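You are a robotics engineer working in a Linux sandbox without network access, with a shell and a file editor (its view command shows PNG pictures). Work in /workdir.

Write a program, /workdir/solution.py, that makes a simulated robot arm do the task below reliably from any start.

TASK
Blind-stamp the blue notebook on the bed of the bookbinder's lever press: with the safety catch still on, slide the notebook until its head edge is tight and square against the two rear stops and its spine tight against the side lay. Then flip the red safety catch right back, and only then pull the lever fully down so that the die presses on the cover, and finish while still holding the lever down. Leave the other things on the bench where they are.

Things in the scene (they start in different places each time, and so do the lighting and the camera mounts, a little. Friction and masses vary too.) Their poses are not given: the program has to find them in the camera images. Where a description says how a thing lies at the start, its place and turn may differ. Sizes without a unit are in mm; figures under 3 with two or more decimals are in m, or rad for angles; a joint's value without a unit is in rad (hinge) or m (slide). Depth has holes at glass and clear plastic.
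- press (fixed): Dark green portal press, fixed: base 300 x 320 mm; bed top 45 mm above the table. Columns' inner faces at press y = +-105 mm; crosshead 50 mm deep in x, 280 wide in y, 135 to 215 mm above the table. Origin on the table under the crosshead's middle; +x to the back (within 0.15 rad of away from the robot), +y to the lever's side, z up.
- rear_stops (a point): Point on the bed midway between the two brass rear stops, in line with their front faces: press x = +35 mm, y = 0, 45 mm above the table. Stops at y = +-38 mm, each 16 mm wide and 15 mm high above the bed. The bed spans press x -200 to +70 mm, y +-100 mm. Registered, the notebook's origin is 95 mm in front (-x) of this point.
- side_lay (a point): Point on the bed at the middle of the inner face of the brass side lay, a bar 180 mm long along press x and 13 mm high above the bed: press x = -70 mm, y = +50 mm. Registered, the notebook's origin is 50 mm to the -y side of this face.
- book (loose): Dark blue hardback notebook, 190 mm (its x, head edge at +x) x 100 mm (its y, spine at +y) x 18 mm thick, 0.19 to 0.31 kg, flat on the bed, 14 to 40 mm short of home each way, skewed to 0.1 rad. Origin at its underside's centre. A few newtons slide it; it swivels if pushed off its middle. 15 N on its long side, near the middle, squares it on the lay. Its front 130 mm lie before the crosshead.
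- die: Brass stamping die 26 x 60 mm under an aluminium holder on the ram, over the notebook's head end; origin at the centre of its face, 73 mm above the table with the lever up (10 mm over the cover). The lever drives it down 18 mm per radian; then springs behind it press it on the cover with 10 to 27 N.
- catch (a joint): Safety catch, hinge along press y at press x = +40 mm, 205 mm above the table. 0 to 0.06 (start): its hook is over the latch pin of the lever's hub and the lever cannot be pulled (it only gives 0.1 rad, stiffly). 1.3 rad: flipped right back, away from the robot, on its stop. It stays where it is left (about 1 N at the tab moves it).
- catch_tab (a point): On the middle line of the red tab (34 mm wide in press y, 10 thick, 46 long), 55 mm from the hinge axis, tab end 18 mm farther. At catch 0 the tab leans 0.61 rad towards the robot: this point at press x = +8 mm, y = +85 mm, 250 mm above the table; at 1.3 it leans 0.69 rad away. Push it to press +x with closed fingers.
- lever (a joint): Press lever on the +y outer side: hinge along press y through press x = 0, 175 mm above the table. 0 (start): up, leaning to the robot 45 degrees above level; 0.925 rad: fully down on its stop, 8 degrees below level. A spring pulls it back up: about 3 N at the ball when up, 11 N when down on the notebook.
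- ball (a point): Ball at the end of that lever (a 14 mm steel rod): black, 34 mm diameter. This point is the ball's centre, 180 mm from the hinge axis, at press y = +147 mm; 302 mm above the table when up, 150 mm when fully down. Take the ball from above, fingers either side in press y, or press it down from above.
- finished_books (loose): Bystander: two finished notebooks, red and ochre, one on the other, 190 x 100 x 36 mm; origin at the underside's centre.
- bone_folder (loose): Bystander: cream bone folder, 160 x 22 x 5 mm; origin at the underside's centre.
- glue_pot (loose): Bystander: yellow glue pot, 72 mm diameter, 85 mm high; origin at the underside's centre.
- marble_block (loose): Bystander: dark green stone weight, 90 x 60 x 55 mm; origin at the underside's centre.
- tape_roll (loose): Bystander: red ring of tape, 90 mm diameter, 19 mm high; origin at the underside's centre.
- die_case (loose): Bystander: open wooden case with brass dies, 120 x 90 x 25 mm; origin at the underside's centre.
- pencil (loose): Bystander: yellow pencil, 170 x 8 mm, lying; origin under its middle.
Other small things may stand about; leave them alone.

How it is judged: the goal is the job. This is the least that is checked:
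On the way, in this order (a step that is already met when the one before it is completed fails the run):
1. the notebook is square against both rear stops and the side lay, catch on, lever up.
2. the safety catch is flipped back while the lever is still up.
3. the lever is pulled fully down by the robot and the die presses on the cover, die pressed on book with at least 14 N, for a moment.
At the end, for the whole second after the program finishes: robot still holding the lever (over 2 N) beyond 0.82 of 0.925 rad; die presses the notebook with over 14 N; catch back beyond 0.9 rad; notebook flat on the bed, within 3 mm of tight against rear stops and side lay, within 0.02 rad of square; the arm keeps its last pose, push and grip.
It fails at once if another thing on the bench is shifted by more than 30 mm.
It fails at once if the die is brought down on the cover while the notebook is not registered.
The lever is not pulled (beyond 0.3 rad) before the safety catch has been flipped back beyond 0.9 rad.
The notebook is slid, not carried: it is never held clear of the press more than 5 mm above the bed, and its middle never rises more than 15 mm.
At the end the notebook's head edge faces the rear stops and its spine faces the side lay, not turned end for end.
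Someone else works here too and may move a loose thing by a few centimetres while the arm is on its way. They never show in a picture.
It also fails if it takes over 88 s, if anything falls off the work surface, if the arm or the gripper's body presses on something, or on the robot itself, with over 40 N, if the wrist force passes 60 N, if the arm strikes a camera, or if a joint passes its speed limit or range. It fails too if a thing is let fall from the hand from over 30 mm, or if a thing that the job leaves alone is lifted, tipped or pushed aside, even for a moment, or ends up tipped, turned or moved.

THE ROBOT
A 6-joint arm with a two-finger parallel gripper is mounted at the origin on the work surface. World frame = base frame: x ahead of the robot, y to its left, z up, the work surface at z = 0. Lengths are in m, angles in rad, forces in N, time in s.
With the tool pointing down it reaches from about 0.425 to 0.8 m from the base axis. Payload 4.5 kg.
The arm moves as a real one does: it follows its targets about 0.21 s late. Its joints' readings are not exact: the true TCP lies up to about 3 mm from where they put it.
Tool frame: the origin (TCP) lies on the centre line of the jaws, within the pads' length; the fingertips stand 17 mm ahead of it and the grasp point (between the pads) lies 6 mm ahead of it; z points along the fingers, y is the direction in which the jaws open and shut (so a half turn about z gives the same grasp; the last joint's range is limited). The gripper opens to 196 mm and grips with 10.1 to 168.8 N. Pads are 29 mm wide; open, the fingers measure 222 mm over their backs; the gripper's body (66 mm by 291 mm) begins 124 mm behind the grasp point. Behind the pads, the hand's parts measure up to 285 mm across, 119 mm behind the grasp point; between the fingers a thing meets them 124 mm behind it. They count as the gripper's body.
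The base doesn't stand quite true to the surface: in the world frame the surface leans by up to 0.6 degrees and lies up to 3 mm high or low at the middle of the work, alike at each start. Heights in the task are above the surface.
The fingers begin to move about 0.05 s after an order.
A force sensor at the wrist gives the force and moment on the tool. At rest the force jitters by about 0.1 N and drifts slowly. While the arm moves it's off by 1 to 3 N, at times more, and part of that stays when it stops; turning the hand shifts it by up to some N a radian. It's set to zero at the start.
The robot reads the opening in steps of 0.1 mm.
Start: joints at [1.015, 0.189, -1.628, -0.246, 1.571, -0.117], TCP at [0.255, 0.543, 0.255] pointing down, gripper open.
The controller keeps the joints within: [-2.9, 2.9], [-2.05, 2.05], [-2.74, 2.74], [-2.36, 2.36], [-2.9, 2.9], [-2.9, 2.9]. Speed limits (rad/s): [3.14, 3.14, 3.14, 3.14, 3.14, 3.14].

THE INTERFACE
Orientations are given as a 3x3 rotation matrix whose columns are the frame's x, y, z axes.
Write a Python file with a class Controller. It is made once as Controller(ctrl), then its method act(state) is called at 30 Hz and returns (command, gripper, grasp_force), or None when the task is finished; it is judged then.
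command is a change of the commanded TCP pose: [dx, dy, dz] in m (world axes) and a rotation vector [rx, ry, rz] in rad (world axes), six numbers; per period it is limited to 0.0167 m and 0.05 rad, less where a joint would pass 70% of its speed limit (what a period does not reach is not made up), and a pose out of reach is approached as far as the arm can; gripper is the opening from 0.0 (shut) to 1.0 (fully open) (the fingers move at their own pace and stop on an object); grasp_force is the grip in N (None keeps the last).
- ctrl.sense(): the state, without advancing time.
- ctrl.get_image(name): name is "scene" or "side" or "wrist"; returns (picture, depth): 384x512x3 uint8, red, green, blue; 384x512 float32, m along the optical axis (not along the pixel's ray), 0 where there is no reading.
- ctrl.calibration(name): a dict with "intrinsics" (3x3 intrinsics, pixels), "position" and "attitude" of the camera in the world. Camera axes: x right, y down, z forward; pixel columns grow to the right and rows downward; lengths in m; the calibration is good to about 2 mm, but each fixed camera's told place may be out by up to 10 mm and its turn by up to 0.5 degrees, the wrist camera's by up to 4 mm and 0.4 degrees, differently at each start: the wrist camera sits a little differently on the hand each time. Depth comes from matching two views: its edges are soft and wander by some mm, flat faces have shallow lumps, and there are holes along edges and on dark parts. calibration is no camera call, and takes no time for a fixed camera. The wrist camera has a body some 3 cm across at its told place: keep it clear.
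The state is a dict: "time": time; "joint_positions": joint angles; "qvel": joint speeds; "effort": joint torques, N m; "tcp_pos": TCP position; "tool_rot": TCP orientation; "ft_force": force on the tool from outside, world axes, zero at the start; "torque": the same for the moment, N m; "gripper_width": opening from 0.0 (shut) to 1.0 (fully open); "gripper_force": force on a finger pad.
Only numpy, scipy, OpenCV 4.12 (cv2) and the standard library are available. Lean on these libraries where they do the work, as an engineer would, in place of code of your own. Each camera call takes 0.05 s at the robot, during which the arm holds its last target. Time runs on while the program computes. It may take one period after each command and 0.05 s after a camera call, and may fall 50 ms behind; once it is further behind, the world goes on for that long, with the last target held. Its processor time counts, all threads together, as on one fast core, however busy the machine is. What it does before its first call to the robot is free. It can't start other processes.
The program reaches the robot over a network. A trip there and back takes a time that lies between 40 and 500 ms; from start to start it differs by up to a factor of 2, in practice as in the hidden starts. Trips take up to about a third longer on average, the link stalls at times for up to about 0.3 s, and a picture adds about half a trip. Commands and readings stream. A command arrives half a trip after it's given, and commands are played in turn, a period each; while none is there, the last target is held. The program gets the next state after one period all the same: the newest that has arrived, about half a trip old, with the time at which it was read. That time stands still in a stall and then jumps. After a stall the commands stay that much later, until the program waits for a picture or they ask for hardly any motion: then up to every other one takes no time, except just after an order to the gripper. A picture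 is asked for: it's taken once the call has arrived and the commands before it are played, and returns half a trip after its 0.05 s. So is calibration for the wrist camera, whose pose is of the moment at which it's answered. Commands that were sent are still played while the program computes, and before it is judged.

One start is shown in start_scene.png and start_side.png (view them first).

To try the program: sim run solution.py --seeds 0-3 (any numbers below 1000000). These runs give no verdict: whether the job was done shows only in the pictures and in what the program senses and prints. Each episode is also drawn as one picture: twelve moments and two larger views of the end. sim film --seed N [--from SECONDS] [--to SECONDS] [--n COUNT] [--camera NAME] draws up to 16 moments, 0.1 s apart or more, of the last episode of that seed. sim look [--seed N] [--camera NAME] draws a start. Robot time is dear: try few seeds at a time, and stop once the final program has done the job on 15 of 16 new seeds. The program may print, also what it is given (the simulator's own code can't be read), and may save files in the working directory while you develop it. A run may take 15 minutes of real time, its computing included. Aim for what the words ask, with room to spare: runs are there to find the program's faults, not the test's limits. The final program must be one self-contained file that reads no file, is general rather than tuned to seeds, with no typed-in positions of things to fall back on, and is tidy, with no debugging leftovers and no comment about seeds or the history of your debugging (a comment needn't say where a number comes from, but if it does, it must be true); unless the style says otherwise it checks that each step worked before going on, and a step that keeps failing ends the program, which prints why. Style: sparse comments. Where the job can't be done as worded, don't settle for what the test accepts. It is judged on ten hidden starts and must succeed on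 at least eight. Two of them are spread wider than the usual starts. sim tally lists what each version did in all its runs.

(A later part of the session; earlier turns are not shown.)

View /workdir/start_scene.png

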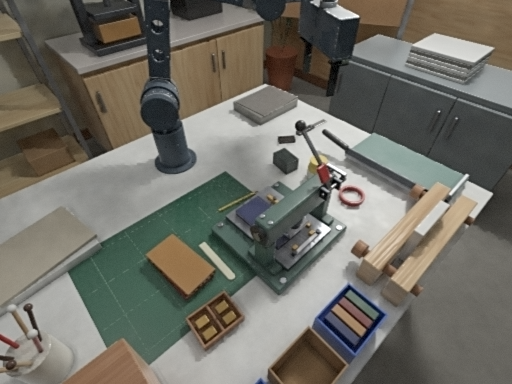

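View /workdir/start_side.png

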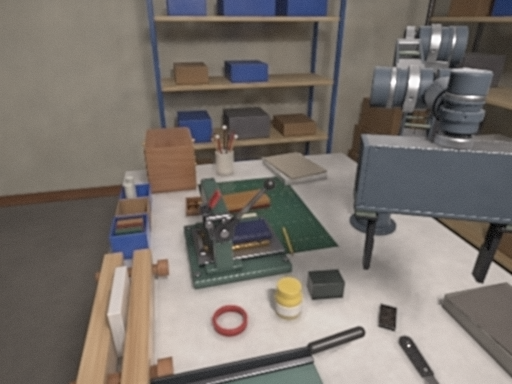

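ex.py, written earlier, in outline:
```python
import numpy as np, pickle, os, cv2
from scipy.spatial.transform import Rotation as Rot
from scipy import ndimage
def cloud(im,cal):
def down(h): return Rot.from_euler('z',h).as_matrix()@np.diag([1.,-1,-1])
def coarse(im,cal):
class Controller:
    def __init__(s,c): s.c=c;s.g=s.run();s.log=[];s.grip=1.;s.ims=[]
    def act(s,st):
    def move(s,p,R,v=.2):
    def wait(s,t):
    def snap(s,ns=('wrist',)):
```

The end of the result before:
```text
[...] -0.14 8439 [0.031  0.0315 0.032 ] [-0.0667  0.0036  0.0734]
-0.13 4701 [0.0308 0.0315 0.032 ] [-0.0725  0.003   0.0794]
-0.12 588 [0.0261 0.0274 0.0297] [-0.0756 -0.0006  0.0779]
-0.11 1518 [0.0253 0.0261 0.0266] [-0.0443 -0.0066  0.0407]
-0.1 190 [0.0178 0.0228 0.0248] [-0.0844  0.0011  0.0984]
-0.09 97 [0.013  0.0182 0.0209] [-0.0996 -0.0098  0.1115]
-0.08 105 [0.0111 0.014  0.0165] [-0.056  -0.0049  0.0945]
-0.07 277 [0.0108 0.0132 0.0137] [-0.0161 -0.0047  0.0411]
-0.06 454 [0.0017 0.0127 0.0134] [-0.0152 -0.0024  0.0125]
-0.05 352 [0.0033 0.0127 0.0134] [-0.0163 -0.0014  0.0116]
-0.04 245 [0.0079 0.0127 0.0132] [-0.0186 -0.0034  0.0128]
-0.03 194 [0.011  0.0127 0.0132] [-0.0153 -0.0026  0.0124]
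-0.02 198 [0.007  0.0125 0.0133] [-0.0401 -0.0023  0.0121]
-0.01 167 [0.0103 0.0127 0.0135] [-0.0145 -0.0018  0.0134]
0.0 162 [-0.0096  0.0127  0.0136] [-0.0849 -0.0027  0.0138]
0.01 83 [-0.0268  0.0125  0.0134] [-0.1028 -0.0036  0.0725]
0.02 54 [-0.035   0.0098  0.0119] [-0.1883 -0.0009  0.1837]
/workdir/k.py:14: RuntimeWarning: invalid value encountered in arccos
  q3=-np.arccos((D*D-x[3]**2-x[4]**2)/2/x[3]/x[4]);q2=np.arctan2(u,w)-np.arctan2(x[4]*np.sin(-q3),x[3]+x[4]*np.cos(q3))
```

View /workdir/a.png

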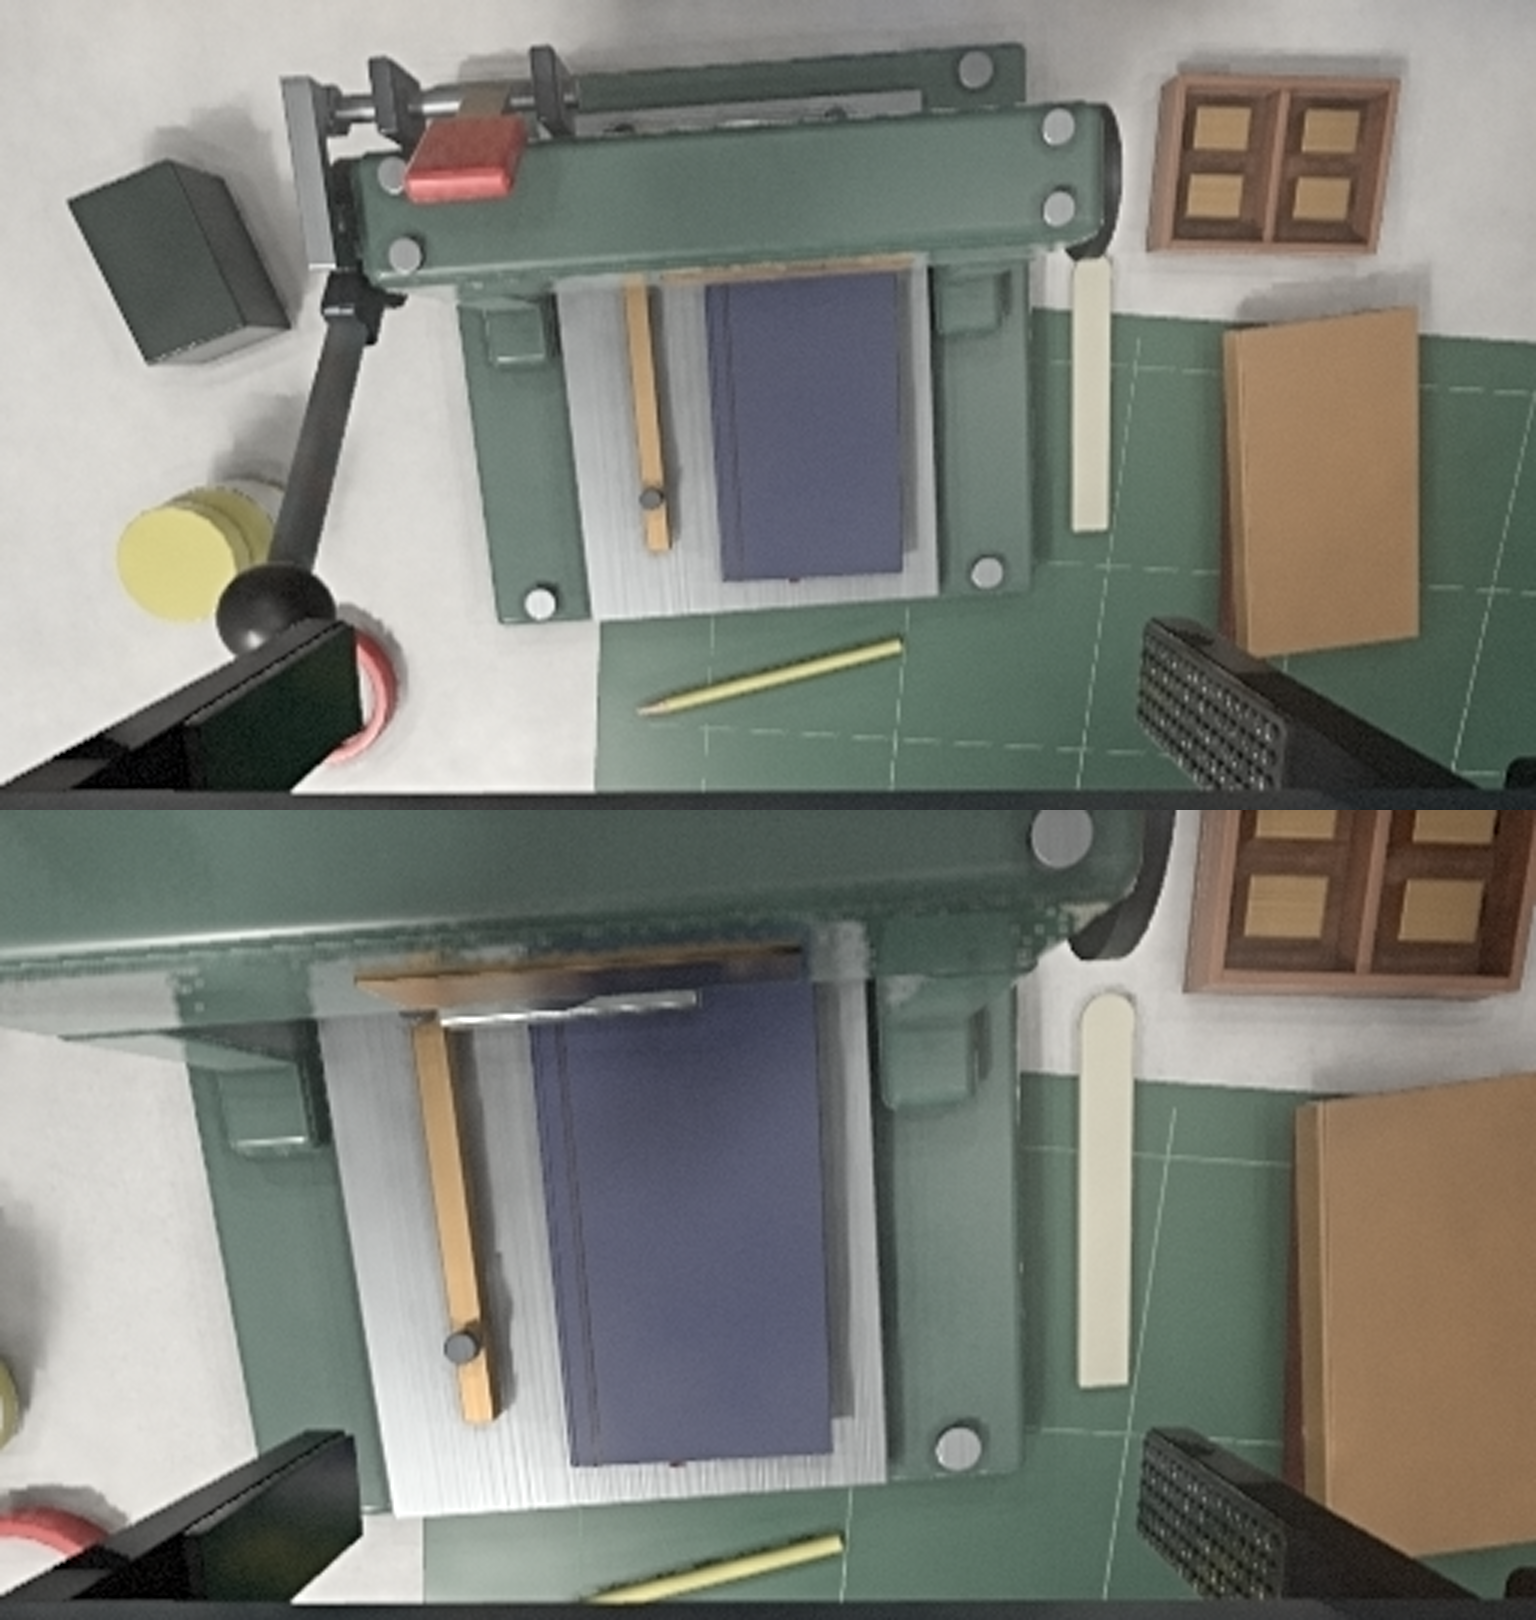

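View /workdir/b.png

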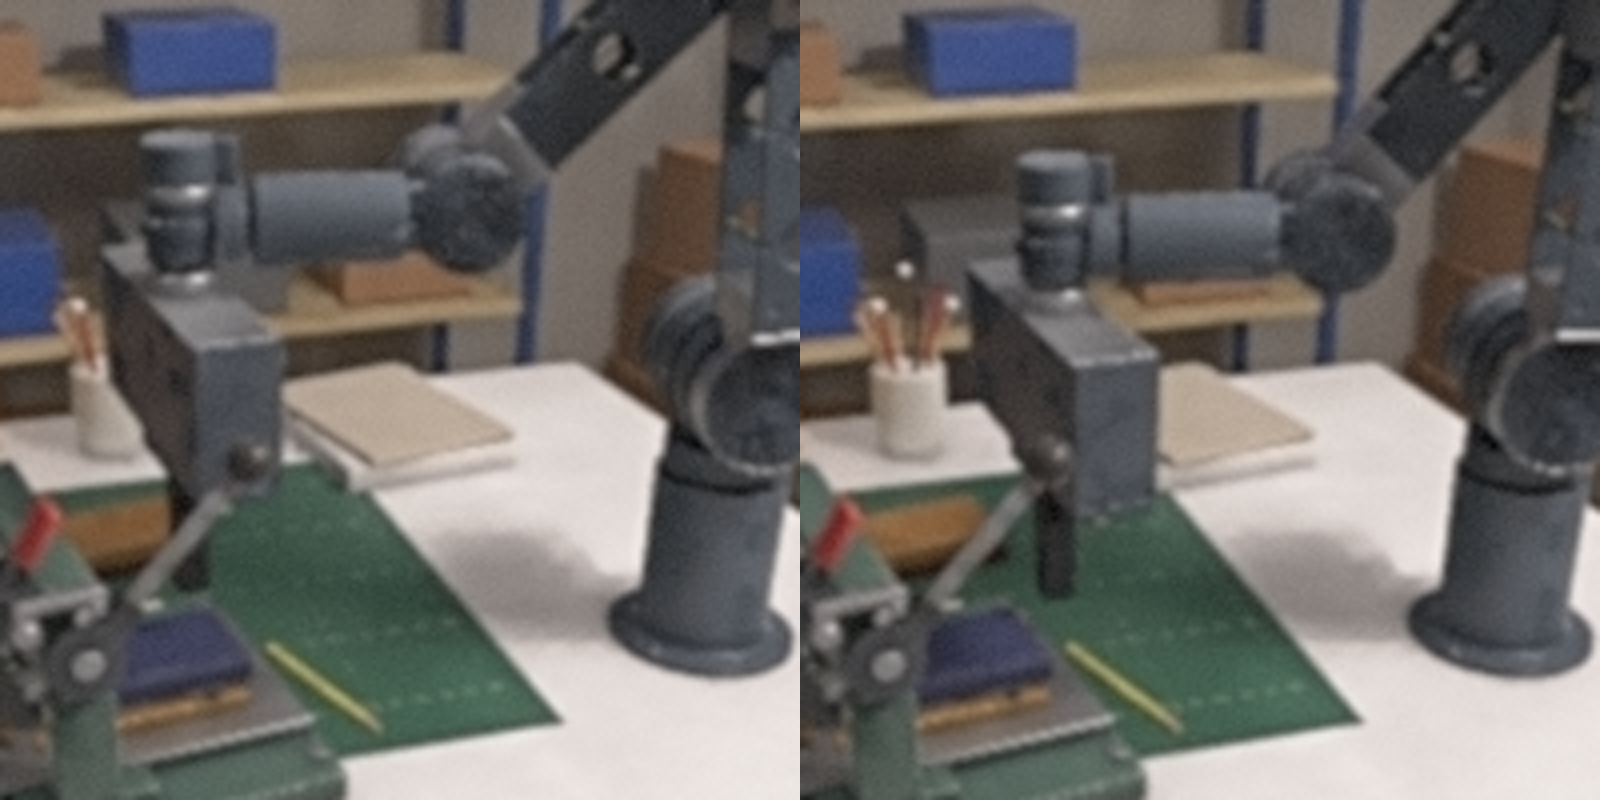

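```bash
cd /workdir; cat > f.py <<'E'
import pickle,numpy as np,cv2,time
from scipy.optimize import least_squares
from scipy.spatial.transform import Rotation as Rot
from ex import cloud,coarse
BOX=np.array([[-200,70,-100,100,0,45],[-25,25,-140,140,135,215],[-205,95,-160,160,0,28],[-25,25,105,140,0,135],[-25,25,-140,-105,0,135]])/1e3
def sdf(Q):
    d=[Q[:,2],np.linalg.norm(Q-[-.1273,.147,.302],axis=1)-.017]
    for b in BOX:
        e=np.maximum(b[0::2]-Q,Q-b[1::2]);d.append(np.linalg.norm(np.maximum(e,0),axis=1)+np.minimum(e.max(1),0))
    return np.min(d,0)
def loc(P,x): return (P-x[:3])@Rot.from_rotvec(x[3:]).as_matrix()
def fit(P,x):
    for s in (.01,.003):
        Q=loc(P,x);m=(abs(Q[:,0]+.055)<.19)&(abs(Q[:,1])<.2)&(Q[:,2]<.33);A=P[m][::max(1,m.sum()//4000)]
        x=least_squares(lambda x:sdf(loc(A,x)),x,loss='cauchy',f_scale=s,max_nfev=25).x
    return x
if __name__=='__main__':
  rows=[]
  for k in (0,1):
    d=pickle.load(open(f'data/e{k}.pkl','rb'));c,h=d['co'];x=np.r_[c,0,0,0,h];r=[]
    for j in (6,0,1,2,3):
        n,im,cal,st=d['ims'][j];P,m=cloud(im,cal);t=time.time();x=fit(P[m],x);print(n,x.round(4),time.time()-t)
        if j in(0,1):
            Q=loc(P[m],x);o=np.argsort(Q[:,2]);Q=Q[o];col=im[0][m][o];a=np.zeros((800,800,3),np.uint8);H=np.zeros((800,800))
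            for p,cc in zip(Q,col):
                i,jj=int((.15-p[0])*2000),int((.2-p[1])*2000)
                if 2<=i<800 and 2<=jj<800 and p[2]<.33:a[i-2:i+2,jj-2:jj+2]=cc;H[i-2:i+2,jj-2:jj+2]=p[2]
            if j==0: print((H[500,::12]*1e3).round().astype(int),(H[::12,650]*1e3).round().astype(int))
            for b in BOX: cv2.rectangle(a,(int((.2-b[2])*2000),int((.15-b[0])*2000)),(int((.2-b[3])*2000),int((.15-b[1])*2000)),(255,0,0))
            r.append(a)
    rows.append(np.hstack(r))
  cv2.imwrite('a.png',np.vstack(rows)[...,::-1])
E
python3 f.py
```

View /workdir/a.png

```text
scene [ 0.6305  0.0339 -0.0024  0.0084  0.0038  0.1309] 0.2577033042907715
wrist [6.260e-01 4.070e-02 5.000e-04 5.000e-03 5.800e-03 1.286e-01] 0.22774076461791992
[  0   0  -1   2  -1  -1   0   0 276 283 280  29  27  30  29  31  30  40
  44  45  46  44  45  47  58  53  44  45  46  45  60  62  62  61  62  63
  62  62  64  62  62  62  61  59  61  63  62  46  44  44  41  29  27  30
  30  29  29  31  30  28  19   7   0   1   0   0   4] [  0   0   0   0   0   0  -1   1   4  21  30  36  35  33  29   0   0   0
   0   0 179 208 215 218 215 215 215 219 217 210  45  45  46  46  44  29
  28  28  30  29  29  30  29  28  30  30  29  29  30  29  29  29 289  30
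  28  30  36  36  31  22   0   0  -2  -2   0  -1   0]
wrist [0.6259 0.0411 0.001  0.0068 0.0066 0.1232] 0.31328487396240234
wrist [ 6.247e-01  3.840e-02 -1.000e-04  4.800e-03  8.600e-03  1.290e-01] 0.26787328720092773
wrist [ 0.6327  0.0265  0.1012 -0.1129 -0.5185  0.0811] 0.6189868450164795
scene [ 0.5704 -0.0164  0.0122  0.0095  0.01   -0.154 ] 0.22264885902404785
wrist [ 5.709e-01 -1.380e-02  5.000e-04  1.010e-02  5.500e-03 -1.546e-01] 0.3222315311431885
[  0  -1   2  -2   1  -2   0   0  30 284 281  31  31  30  29  30  30  40
  45  42  45  44  45  52  57  57  43  45  56  62  64  61  64  63  63  63
  62  62  63  62  62  62  62  63  62  50  44  44  45  45  40  30  28  28
  30  30  30  30  31  30   0   4   1   1   1   1   1] [  0   0   0   0  -1   0  -1   1   4   0  31  36  35  33   0   0   0   0
   0   0   0   0 218 220 215 215 215 217 216 206  47  46  47   0  39  30
  31  30  29  29  29  31  28  29  29  28  30  31  28  28  29  28  29  30
  30  31  33  34  30  14   1   0  -3   0   0  -2  -1]
wrist [ 0.5711 -0.0132  0.0011  0.0112  0.006  -0.1539] 0.2916224002838135
wrist [ 5.691e-01 -1.610e-02  2.000e-04  1.120e-02  8.000e-03 -1.497e-01] 0.34594225883483887
wrist [ 0.5336 -0.1157  0.0877  0.1473 -0.624  -0.6398] 0.6931846141815186
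```

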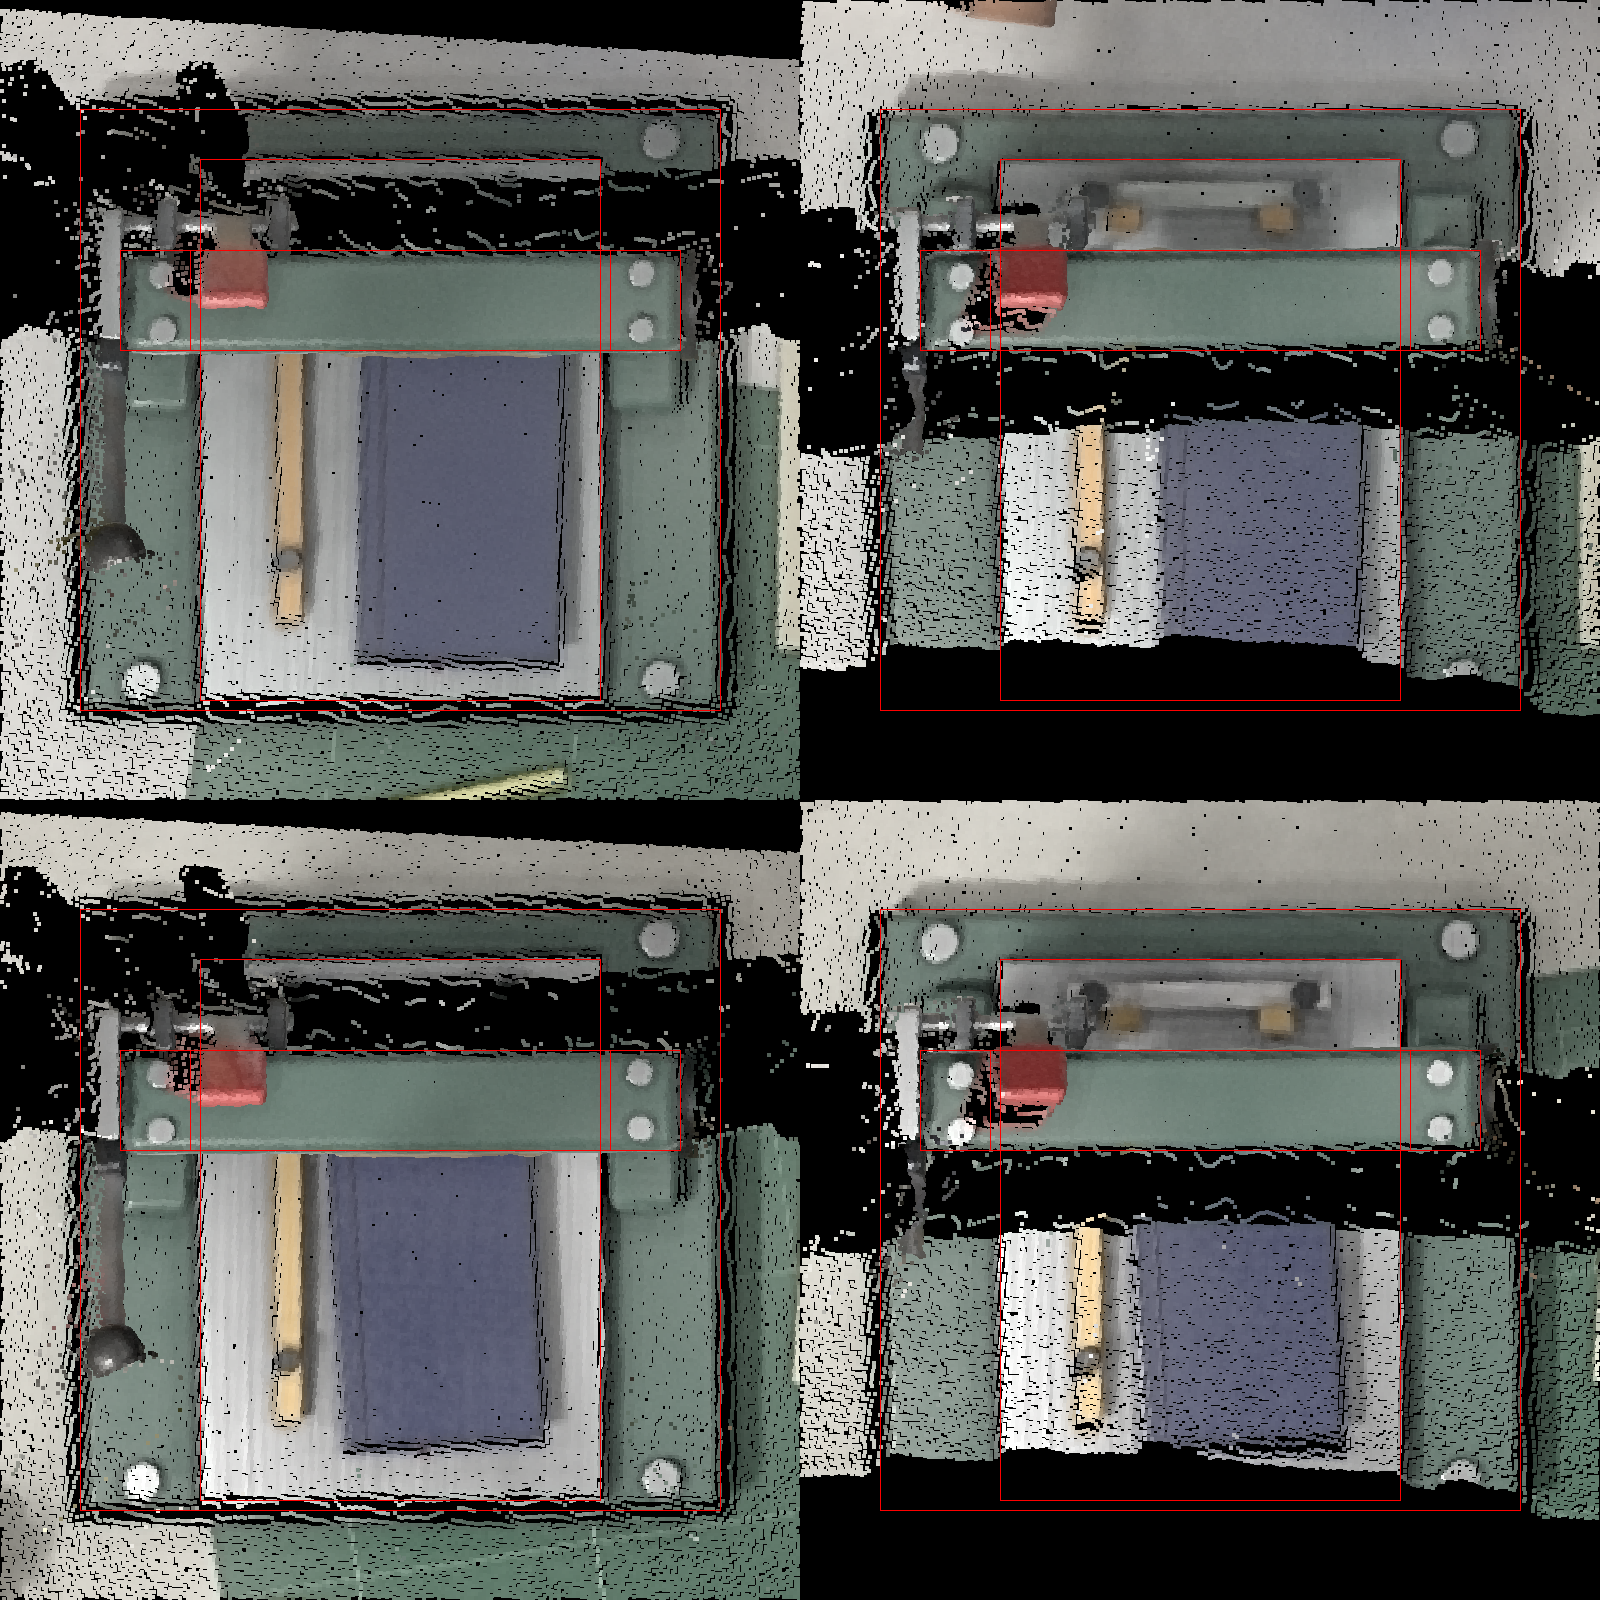

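```bash
cd /workdir; cat > solution.py <<'E'
"""Register the notebook in the lever press, flip the safety catch, pull and hold the lever.

Lengths are in m and, unless they are called world, in the frame of the press.
"""
import cv2
import numpy as np
from scipy import ndimage
from scipy.optimize import least_squares
from scipy.spatial.transform import Rotation

DT = 1 / 30
X, Y, Z = np.eye(3)

BED_Z, LAY_Z, COVER_Z, CROSSHEAD_Z = 0.045, 0.058, 0.063, 0.215
PRESS_BOXES = 1e-3 * np.array([
    [[-205, -160, 0], [95, 160, 30]],
    [[-200, -100, 0], [70, 100, 45]],
    [[-25, -140, 135], [25, 140, 215]],
    [[-25, 105, 0], [25, 140, 135]],
    [[-25, -140, 0], [25, -105, 135]],
])
# Edges as (start, end, height): the bed's sides and front, the side lay's back and end.
PRESS_EDGES = [
    ((-0.190, 0.100), (-0.060, 0.100), BED_Z),
    ((-0.190, -0.100), (-0.060, -0.100), BED_Z),
    ((-0.200, -0.090), (-0.200, 0.090), BED_Z),
    ((-0.120, 0.062), (-0.045, 0.062), LAY_Z),
    ((-0.160, 0.053), (-0.160, 0.059), LAY_Z),
]
BOOK_HALF = np.array([0.095, 0.050])
BOOK_HOME = np.array([-0.060, 0.0])
BOOK_EDGES = [
    ((-0.090, -0.050), (0.010, -0.050), COVER_Z),
    ((-0.090, 0.050), (0.010, 0.050), COVER_Z),
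    ((-0.095, -0.042), (-0.095, 0.042), COVER_Z),
]
CATCH_HINGE = np.array([0.040, 0.085, 0.205])
CATCH_LEAN, CATCH_BACK = 0.61, 1.3
LEVER_HINGE = np.array([0.0, 0.147, 0.175])
LEVER_LENGTH, LEVER_DOWN, BALL_RADIUS = 0.180, 0.925, 0.017

TIP = 0.017
FULL_OPENING = 0.196
HAND_LENGTH = 0.30
NEAREST_WRIST = 0.375
STIFFNESS = 8000.0

OVERVIEW = np.array([-0.150, 0.020, 0.370])
BOOK_VIEW = np.array([-0.185, -0.020, 0.225])
PUSH_Z = BED_Z + 0.006 + TIP
HOVER_Z = COVER_Z + 0.020 + TIP
# The hand's wide body clears the lever's ball only if it is turned for the push on the tail.
TAIL_TURN = 0.22


class Failure(Exception):
    pass


class Frame:
    def __init__(self, pose):
        self.pose = np.array(pose, float)
        self.origin = self.pose[:3]
        self.rot = Rotation.from_rotvec(self.pose[3:]).as_matrix()

    def world(self, points):
        return points @ self.rot.T + self.origin

    def local(self, points):
        return (points - self.origin) @ self.rot

    def shifted(self, x, y, yaw):
        rot = Rotation.from_matrix(self.rot @ turn(yaw))
        return Frame(np.r_[self.world(np.array([x, y, 0])), rot.as_rotvec()])


def turn(yaw):
    return Rotation.from_rotvec(yaw * Z).as_matrix()


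def lever_axes(angle):
    """Unit vectors along the lever and in the direction of the pull."""
    c, s = np.cos(np.pi / 4 - angle), np.sin(np.pi / 4 - angle)
    return np.array([-c, 0, s]), np.array([-s, 0, -c])


def ball_at(angle):
    return LEVER_HINGE + LEVER_LENGTH * lever_axes(angle)[0]


class View:
    """A picture with its depth as world points; the hand's own points are not valid."""

    def __init__(self, ctrl, name, state):
        rgb, depth = ctrl.get_image(name)
        cal = ctrl.calibration(name)
        self.intrinsics, self.position, self.attitude = cal["intrinsics"], cal["position"], cal["attitude"]
        self.lab = cv2.cvtColor(rgb.astype(np.float32) / 255, cv2.COLOR_RGB2Lab)
        v, u = np.indices(depth.shape)
        rays = np.dstack([u, v, np.ones_like(u)]) @ np.linalg.inv(self.intrinsics).T
        self.points = (rays * depth[..., None]) @ self.attitude.T + self.position
        tool = (self.points - state["tcp_pos"]) @ state["tool_rot"]
        on_hand = (np.abs(tool[..., 0]) < 0.045) & (np.abs(tool[..., 1]) < 0.16) & (tool[..., 2] < TIP + 0.01)
        self.valid = (depth > 0) & ~on_hand

    def colours(self, world):
        pixels = (world - self.position) @ self.attitude @ self.intrinsics.T
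        u, v = (pixels[..., :2] / pixels[..., 2:]).astype(np.float32).transpose(2, 0, 1)
        return cv2.remap(self.lab, u, v, cv2.INTER_LINEAR, borderMode=cv2.BORDER_REPLICATE)


def largest_blob(mask):
    labels, count = ndimage.label(mask)
    return labels == np.argmax(np.bincount(labels[mask])) if count else mask


def press_distance(points):
    """Signed distance from the table and the main parts of the press."""
    parts = [points[:, 2], np.linalg.norm(points - ball_at(0), axis=1) - BALL_RADIUS]
    for low, high in PRESS_BOXES:
        excess = np.maximum(low - points, points - high)
        parts.append(np.linalg.norm(np.maximum(excess, 0), axis=1) + np.minimum(excess.max(axis=1), 0))
    return np.min(parts, axis=0)


def fit_press(view, press, scales):
    """Fit the model to the depth; None if the crosshead or the rest does not match."""
    points = view.points[view.valid]
    for scale in scales:
        x, y, z = press.local(points).T
        near = points[(np.abs(x + 0.055) < 0.19) & (np.abs(y) < 0.2) & (z < 0.33)]
        if len(near) < 1000:
            return None
        near = near[::max(1, len(near) // 3000)]
        press = Frame(least_squares(lambda pose: press_distance(Frame(pose).local(near)), press.pose,
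                                    loss="cauchy", f_scale=scale, max_nfev=20).x)
    near = press.local(near)
    matched = np.abs(press_distance(near)) < 0.006
    on_crosshead = matched & (np.abs(near[:, 2] - CROSSHEAD_Z) < 0.01)
    upright = press.rot[2, 2] > np.cos(0.06)
    return press if upright and matched.mean() > 0.6 and on_crosshead.mean() > 0.03 else None


def find_press(view):
    """Start the fit from each bar at the height of the crosshead."""
    reach = np.linalg.norm(view.points[..., :2], axis=-1)
    high = view.valid & (np.abs(view.points[..., 2] - CROSSHEAD_Z) < 0.025) & (reach > 0.3) & (reach < 1.0)
    high = ndimage.binary_closing(high) & view.valid
    for _ in range(3):
        blob = largest_blob(high)
        if blob.sum() < 100:
            break
        high &= ~blob
        bar = view.points[blob & (np.abs(view.points[..., 2] - CROSSHEAD_Z) < 0.025)][:, :2]
        along = cv2.fitLine(bar.astype(np.float32), cv2.DIST_HUBER, 0.01, 0.001, 0.001).ravel()[:2]
        centre = np.median(bar, axis=0)
        along = along * np.sign(centre[0] * along[1] - centre[1] * along[0])
        centre = centre + along * np.percentile((bar - centre) @ along, [1, 99]).mean()
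        guess = Frame([*centre, 0, 0, 0, np.arctan2(-along[0], along[1])])
        press = fit_press(view, guess, (0.01, 0.003))
        if press:
            return press
    return None


def snap_to_edges(view, frame, edges, span):
    """Slide and turn a frame in its plane until the edges lie on colour edges; None if they do not."""
    offsets = np.arange(-span, span, 0.0002)
    rows, found = [], []
    for start, end, height in edges:
        start, end = np.r_[start, height], np.r_[end, height]
        length = np.linalg.norm(end - start)
        normal = np.cross(Z, end - start) / length
        for piece in np.split(np.linspace(start, end, 12 * int(np.ceil(length / 0.022))), int(np.ceil(length / 0.022))):
            profile = view.colours(frame.world(piece[:, None] + offsets[:, None] * normal)).mean(axis=0)
            slope = ndimage.gaussian_filter1d(profile * [0.5, 1, 1], 4, axis=0, order=1, mode="nearest")
            rows.append([*normal[:2], np.cross(piece.mean(axis=0), normal)[2]])
            found.append(offsets[np.argmax(np.linalg.norm(slope, axis=1))])
    rows, found = np.array(rows), np.array(found)
    fit = least_squares(lambda shift: rows @ shift - found, np.zeros(3), loss="soft_l1", f_scale=0.0003)
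    agree = np.abs(fit.fun) < 0.0015
    if agree.mean() < 0.6 or np.linalg.matrix_rank(rows[agree], tol=1e-3) < 3:
        return None
    return frame.shifted(*fit.x)


def find_book(view, press):
    """The notebook's centre and skew, measured against the bed's edges in the same picture."""
    press = snap_to_edges(view, press, PRESS_EDGES, 0.005)
    if press is None:
        return None
    points = press.local(view.points)
    x, y, z = points.transpose(2, 0, 1)
    cover = view.valid & (np.abs(z - COVER_Z) < 0.007) & (x > -0.26) & (x < -0.045) & (y > -0.14) & (y < 0.049)
    cover = largest_blob(ndimage.binary_opening(ndimage.binary_closing(cover), iterations=2)) & cover
    if cover.sum() < 2000:
        return None
    outline = points[cover]
    degrees = cv2.minAreaRect(outline[:, :2].astype(np.float32))[2]
    skew = np.radians((degrees + 45) % 90 - 45)
    low, high = np.percentile(outline @ turn(skew), [0.5, 99.5], axis=0)
    centre = turn(skew) @ [low[0] + BOOK_HALF[0], (low[1] + high[1]) / 2, 0]
    book = press.shifted(*centre[:2], skew)
    for span in (0.006, 0.003):
        book = snap_to_edges(view, book, BOOK_EDGES, span)
        if book is None:
            return None
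    axis = book.rot[:, 0] @ press.rot
    return press.local(book.origin)[:2], np.arctan2(axis[1], axis[0])


def find_catch(view, press):
    """The catch's angle from its red tab; None if the tab is not seen."""
    x, y, z = (press.local(view.points) - CATCH_HINGE).transpose(2, 0, 1)
    a, b = view.lab[..., 1], view.lab[..., 2]
    radius = np.hypot(x, z)
    tab = view.valid & (a > 10) & (a > 0.8 * b) & (np.abs(y) < 0.025) & (radius > 0.035) & (radius < 0.085) & (z > 0)
    return np.median(np.arctan2(x[tab], z[tab])) + CATCH_LEAN if tab.sum() > 40 else None


class Controller:
    def __init__(self, ctrl):
        self.ctrl = ctrl
        self.state = None
        self.steps = self.job()

    def act(self, state):
        self.fresh = self.state is None or state["time"] > self.state["time"]
        self.state = state
        try:
            return next(self.steps, None)
        except Failure as failure:
            print(f"Stopped at {state['time']:.1f} s: {failure}")
            return None

    # Motion

    @property
    def tcp(self):
        return self.press.local(self.state["tcp_pos"])

    @property
    def force(self):
        """The force that the hand exerts, since the last tare."""
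        return (self.bias - self.state["ft_force"]) @ self.press.rot

    def use_frame(self, press):
        self.press = press
        self.target = press.local(self.sent_pos)
        axis = self.sent_rot[:, 0] @ press.rot
        self.heading = np.arctan2(axis[1], axis[0])

    def step(self, target):
        self.target = np.array(target, float)
        pos = self.press.world(self.target)
        # Near the base the hand leans outward, so that the elbow does not reach its limit.
        radius = np.linalg.norm(pos[:2])
        lean = max(0.0, NEAREST_WRIST - radius) / HAND_LENGTH * np.cross(Z, pos) / radius
        rot = Rotation.from_rotvec(lean).as_matrix() @ self.press.rot @ turn(self.heading) @ np.diag([1, -1, -1])
        change = np.r_[pos - self.sent_pos, Rotation.from_matrix(rot @ self.sent_rot.T).as_rotvec()]
        self.sent_pos, self.sent_rot = pos, rot
        return change, self.opening / FULL_OPENING, self.grip

    def wait(self, seconds):
        for _ in range(round(seconds / DT)):
            yield self.step(self.target)

    def settle(self):
        """Wait until the arm has arrived, free of contact, and tare the force."""
        for _ in range(90):
            yield self.step(self.target)
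            if np.linalg.norm(self.tcp - self.target) < 0.003 and np.abs(self.state["qvel"]).max() < 0.012:
                self.bias = self.state["ft_force"].copy()
                return
        raise Failure("the arm does not reach its target")

    def move(self, *waypoints, heading=0.0, speed=0.3, limit=20.0):
        """Follow the waypoints with rounded corners; stop and return False if the force passes the limit."""
        path = np.vstack([np.r_[self.target, self.heading]] + [np.r_[point, heading] for point in waypoints])
        legs = np.diff(path, axis=0)
        durations = np.maximum(np.linalg.norm(legs[:, :3], axis=1) / speed, np.abs(legs[:, 3]) / 0.9)
        knots = np.r_[0, np.cumsum(np.maximum(durations, 0.15))]
        times = np.arange(-0.2, knots[-1] + 0.2, DT)
        samples = np.column_stack([np.interp(times, knots, column) for column in path.T])
        for sample in ndimage.gaussian_filter1d(samples, 2.5, axis=0, mode="nearest", truncate=2.0):
            if np.linalg.norm(self.force) > limit:
                yield from self.give_way()
                return False
            self.heading = sample[3]
            yield self.step(sample[:3])
        return True

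    def give_way(self):
        """Take the target back to where the arm is."""
        rest = self.tcp
        while np.linalg.norm(rest - self.target) > 1e-6:
            gap = rest - self.target
            yield self.step(self.target + gap * min(1.0, 0.01 / np.linalg.norm(gap)))

    def travel(self, *waypoints, **options):
        if not (yield from self.move(*waypoints, **options)):
            raise Failure("the hand met something on its way")

    def push(self, direction, distance, force, speed=0.025):
        """Advance until the force is held, slowly near the expected distance; return how far off that was."""
        start, held = self.tcp, 0
        for _ in range(round((distance / speed + 7) / DT)):
            beyond = (self.tcp - start) @ direction - distance
            lead = (self.target - self.tcp) @ direction
            missing = force - self.force @ direction
            held += self.fresh and abs(missing) < 0.25 * force
            if held >= 4:
                return beyond
            if beyond > 0.012 or np.linalg.norm(self.force) > 35:
                break
            rate = speed if beyond + lead < -0.006 else 0.006
            if missing < force - 4:
                rate = np.clip(1.5 * missing / STIFFNESS, -0.02, 0.004)
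            yield self.step(self.target + direction * rate * DT * self.fresh)
        yield from self.give_way()
        return None

    # Looking

    def look(self, what, find, camera="wrist"):
        for _ in range(3):
            result = find(View(self.ctrl, camera, self.state))
            if result is not None:
                return result
            yield np.zeros(6), self.opening / FULL_OPENING, self.grip
        raise Failure(f"cannot find {what}")

    def look_at_book(self, *via):
        yield from self.travel(*via, BOOK_VIEW)
        yield from self.settle()
        return (yield from self.look("the notebook", lambda view: find_book(view, self.press)))

    # The job

    def job(self):
        self.sent_pos, self.sent_rot = self.state["tcp_pos"].copy(), self.state["tool_rot"].copy()
        self.bias = self.state["ft_force"].copy()
        self.opening, self.grip = 0.0, 20.0
        yield from self.locate_press()
        book = yield from self.look_at_book(np.r_[BOOK_VIEW[:2], 0.3])
        book = yield from self.feel_height(book)
        yield from self.register(book)
        yield from self.flip_catch()
        yield from self.register((yield from self.look_at_book([-0.05, BOOK_VIEW[1], 0.3])))
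        yield from self.pull_lever()

    def locate_press(self):
        self.use_frame((yield from self.look("the press", find_press, "scene")))
        above_start = np.r_[self.target[:2] + 0.15 * (OVERVIEW - self.target)[:2], OVERVIEW[2]]
        yield from self.travel(above_start, OVERVIEW)
        yield from self.settle()
        self.use_frame((yield from self.look("the press", lambda view: fit_press(view, self.press, (0.008, 0.003)))))

    def feel_height(self, book):
        """Touch the cover, since the camera's mounting error is large beside the notebook's thickness."""
        spot = np.r_[book[0] - [0.045, 0], COVER_Z + TIP]
        yield from self.travel(spot + 0.05 * Z, spot + 0.012 * Z, speed=0.2)
        yield from self.settle()
        lower = yield from self.push(-Z, self.tcp[2] - spot[2], 6.0)
        if lower is None:
            raise Failure("the fingertips do not find the cover")
        self.floor = -lower
        return book

    def register(self, book):
        for attempt in range(4):
            centre, skew = book
            gaps = BOOK_HOME - centre
            off_lay = abs(gaps[1]) > 0.0015 or abs(skew) > 0.012
            off_stops = abs(gaps[0]) > 0.0015
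            print(f"Notebook: {1e3 * gaps[0]:.1f} mm from the stops, {1e3 * gaps[1]:.1f} mm from the lay, "
                  f"skew {skew:.3f} rad")
            if not (off_lay or off_stops):
                return
            if attempt == 3:
                raise Failure("the notebook will not register")
            done = True
            if off_lay:
                done = yield from self.push_to_lay(centre, skew)
            if off_stops and done:
                yield from self.push_to_stops(centre)
            book = yield from self.look_at_book(np.r_[self.target[:2], HOVER_Z + 0.02])

    def shove(self, start, direction, distance, force, heading):
        """Lower the shut fingers beside the notebook, push it home and let go."""
        hover = np.r_[start, HOVER_Z + self.floor]
        clear = np.r_[self.target[:2], max(self.target[2], hover[2])]
        yield from self.travel(clear, np.r_[start, max(hover[2], clear[2] - 0.07)], hover, heading=heading, speed=0.2)
        landed = yield from self.move(np.r_[start, PUSH_Z + self.floor], heading=heading, speed=0.035, limit=7.0)
        if not landed:
            return False
        yield from self.settle()
        beyond = yield from self.push(direction, distance, force)
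        yield from self.travel(self.tcp - 0.006 * direction, heading=heading, speed=0.05, limit=40.0)
        return beyond is not None and abs(beyond) < 0.008

    def push_to_lay(self, centre, skew):
        finger = 0.009
        x = min(centre[0], -0.078)
        edge = centre[1] + (x - centre[0]) * np.tan(skew) - BOOK_HALF[1] / np.cos(skew)
        y = edge - finger - 0.012
        return (yield from self.shove([x, y], Y, -BOOK_HALF[1] - finger - y, 15.0, 0.0))

    def push_to_stops(self, centre):
        finger = 0.016
        x = centre[0] - BOOK_HALF[0] - finger - 0.012
        return (yield from self.shove([x, -0.006], X, BOOK_HOME[0] - BOOK_HALF[0] - finger - x, 12.0, TAIL_TURN))

    def flip_catch(self):
        # The lower front edge of the fingertips rides on the tab's face until the catch is on its stop.
        height, lean = 0.038, CATCH_BACK - CATCH_LEAN
        end = CATCH_HINGE + [height * np.tan(lean) - 0.005 / np.cos(lean) - 0.0145, 0, height + TIP + self.floor]
        start = np.r_[-0.035, end[1:]]
        above = np.r_[start[:2], 0.32]
        yield from self.travel([-0.13, BOOK_VIEW[1], 0.3], [-0.07, 0.04, 0.32], above)
        for _ in range(2):
            yield from self.travel(above, start, speed=0.15)
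            yield from self.settle()
            yield from self.push(X, end[0] - start[0], 6.0, speed=0.045)
            yield from self.travel(self.tcp - 0.012 * X, [-0.01, end[1], 0.3], speed=0.2, limit=40.0)
            yield from self.settle()
            angle = yield from self.look("the catch", lambda view: find_catch(view, self.press))
            print(f"Catch: {angle:.2f} rad")
            if angle > CATCH_BACK - 0.25:
                return
        raise Failure("the catch will not stay back")

    def comply(self, axes):
        """The shift in one period that relieves the force along the axes."""
        load = axes @ self.force
        excess = load - np.clip(load, -2.0, 2.0)
        return -np.clip(1.2 * excess / STIFFNESS, -0.01, 0.01) @ axes * DT * self.fresh

    def grasp_ball(self):
        ball = ball_at(0) + self.floor * Z
        above = ball + 0.06 * Z
        yield from self.travel(np.r_[BOOK_VIEW[:2], above[2]])
        for _ in range(2):
            self.opening, self.grip = 0.07, 12.0
            yield from self.travel(above, above)
            yield from self.travel(ball, speed=0.08, limit=12.0)
            yield from self.settle()
            for opening in np.linspace(0.05, 0.02, 45):
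                self.opening = opening
                yield self.step(self.target + self.comply(Y[None]))
            self.opening, self.grip = 0.0, 40.0
            for _ in range(15):
                yield self.step(self.target + self.comply(Y[None]))
            if self.holds_ball():
                return
        raise Failure("cannot grasp the ball")

    def holds_ball(self):
        return abs(self.state["gripper_width"] * FULL_OPENING - 2 * BALL_RADIUS) < 0.006

    def pull_lever(self):
        yield from self.grasp_ball()
        angle, offset, held = 0.0, self.target - ball_at(0), 0
        for count in range(round(15 / DT)):
            along, down = lever_axes(angle)
            pull = self.force @ down
            if not self.holds_ball():
                raise Failure("the ball slipped from the fingers")
            if angle < LEVER_DOWN - 0.1 and pull > 25:
                yield from self.give_way()
                raise Failure("the lever is blocked")
            held += self.fresh and angle > LEVER_DOWN - 0.1 and abs(pull - 20) < 3
            if held >= 8:
                break
            rate = min(0.3, 0.02 * count, max(0.035, 1.5 * (LEVER_DOWN - 0.04 - angle)))
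            if pull > 15:
                rate = min(rate, 1.5 * (20 - pull) / STIFFNESS / LEVER_LENGTH)
            angle += rate * DT * self.fresh
            offset += self.comply(np.array([along, Y]))
            yield self.step(ball_at(angle) + offset)
        else:
            raise Failure("the lever does not reach its stop")
        print(f"Holding the lever on its stop with {pull:.0f} N")
E
cat > dev_tail.py <<'E'

import pickle,os
_C=Controller;_V=View;VIEWS=[]
class _Rec:
    def __init__(s,c): s.c=c
    def get_image(s,n): s.im=s.c.get_image(n);return s.im
    def calibration(s,n):
        k=s.c.calibration(n);VIEWS.append((n,s.im,k,s.o.state,getattr(s.o,'press',None) and s.o.press.pose));return k
class Controller(_C):
    def __init__(s,c):
        r=_Rec(c);r.o=s;_C.__init__(s,r);s.log=[]
    def act(s,st):
        r=_C.act(s,st)
        if hasattr(s,'press'): s.log.append(np.r_[st['time'],s.target,s.tcp,s.force,st['gripper_width']*196,st['joint_positions']])
        if r is None:
            name='data/r_%d_%d.pkl'%(s.press.pose[0]*1e3,s.press.pose[1]*1e3) if hasattr(s,'press') else 'data/r_none.pkl'
            print(name,s.press.pose.round(3),'minq3',np.array(s.log)[:,13].min().round(2))
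            pickle.dump(dict(log=np.array(s.log),views=VIEWS),open(name,'wb'))
        return r
    def push(s,d,*a,**k):
        t=s.state['time'];n=len(s.log);r=yield from _C.push(s,d,*a,**k)
        print('  push',d,'t %.1f-%.1f'%(t,s.state['time']),'beyond',r and round(r*1e3,1),'F',s.force.round(1),'peak',np.linalg.norm(np.array(s.log)[n-1:,7:10],axis=1).max().round(1));return r
E
cat > off.py <<'E'
import pickle,numpy as np,time
import solution as S
class C:
    def __init__(s,im,cal): s.im,s.cal=im,cal
    def get_image(s,n): return s.im
    def calibration(s,n): return s.cal
def V(n,im,cal,st): return S.View(C(im,cal),n,st)
if __name__=='__main__':
  np.set_printoptions(suppress=True)
  for k in range(6):
    d=pickle.load(open(f'data/s{k}.pkl','rb'))
    for n in('scene','side'):
      t=time.time();p=S.find_press(V(n,*d[n],d['st']));print(n,p and p.pose.round(3),round(time.time()-t,2))
  for k in (0,1):
    d=pickle.load(open(f'data/e{k}.pkl','rb'));I=d['ims']
    p=S.find_press(V(*I[6]));print(p and p.pose.round(4));p=p or S.Frame([*d['co'][0],0,0,0,d['co'][1]]);p=S.fit_press(V(*I[0]),p,(.008,.003));print(p.pose.round(4))
    for j in (0,1): print(S.find_catch(V(*I[j]),p))
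    for j in (0,2,3): print(S.find_book(V(*I[j]),p))
E
python3 off.py
```

```text
scene [ 0.568 -0.036 -0.005  0.     0.001  0.024] 0.24
side [ 0.569 -0.033  0.01  -0.016  0.001  0.023] 0.62
scene [ 0.571 -0.017  0.012  0.009  0.009 -0.158] 0.21
side [ 0.574 -0.016 -0.006  0.     0.011 -0.143] 0.4
scene [ 0.622  0.015 -0.003  0.011  0.005 -0.13 ] 0.18
side [ 0.64   0.013 -0.003  0.    -0.002 -0.12 ] 0.34
scene [ 0.631  0.034 -0.003  0.007  0.003  0.129] 0.2
side [ 0.627  0.031 -0.001 -0.007  0.007  0.133] 0.3
scene [ 0.622  0.003  0.005  0.004  0.01  -0.126] 0.19
side [ 0.633 -0.006 -0.008 -0.002  0.009 -0.122] 0.3
scene [ 0.645 -0.006  0.001  0.     0.006 -0.061] 0.22
side [ 0.649  0.001  0.001 -0.003  0.001 -0.062] 0.46
[ 0.6307  0.0341 -0.0029  0.0091  0.0031  0.1318]
[0.6259 0.0401 0.0001 0.0056 0.005  0.1273]
0.07737463835550029
0.09229447207371877
(array([-0.08509847, -0.02848215]), np.float64(-0.0202818923012995))
(array([-0.08527472, -0.02796212]), np.float64(-0.018554016790515018))
(array([-0.08528741, -0.0281656 ]), np.float64(-0.022008978314812192))
[ 0.5706 -0.0163  0.0117  0.0093  0.0091 -0.154 ]
[ 0.5709 -0.0141  0.0002  0.0106  0.0042 -0.1534]
0.09757183339774811
0.11652031872795521
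(array([-0.07698223, -0.0162049 ]), np.float64(0.048647772112355464))
(array([-0.07724856, -0.01627186]), np.float64(0.04011397535595155))
(array([-0.07728536, -0.01655966]), np.float64(0.044601793236594536))
```

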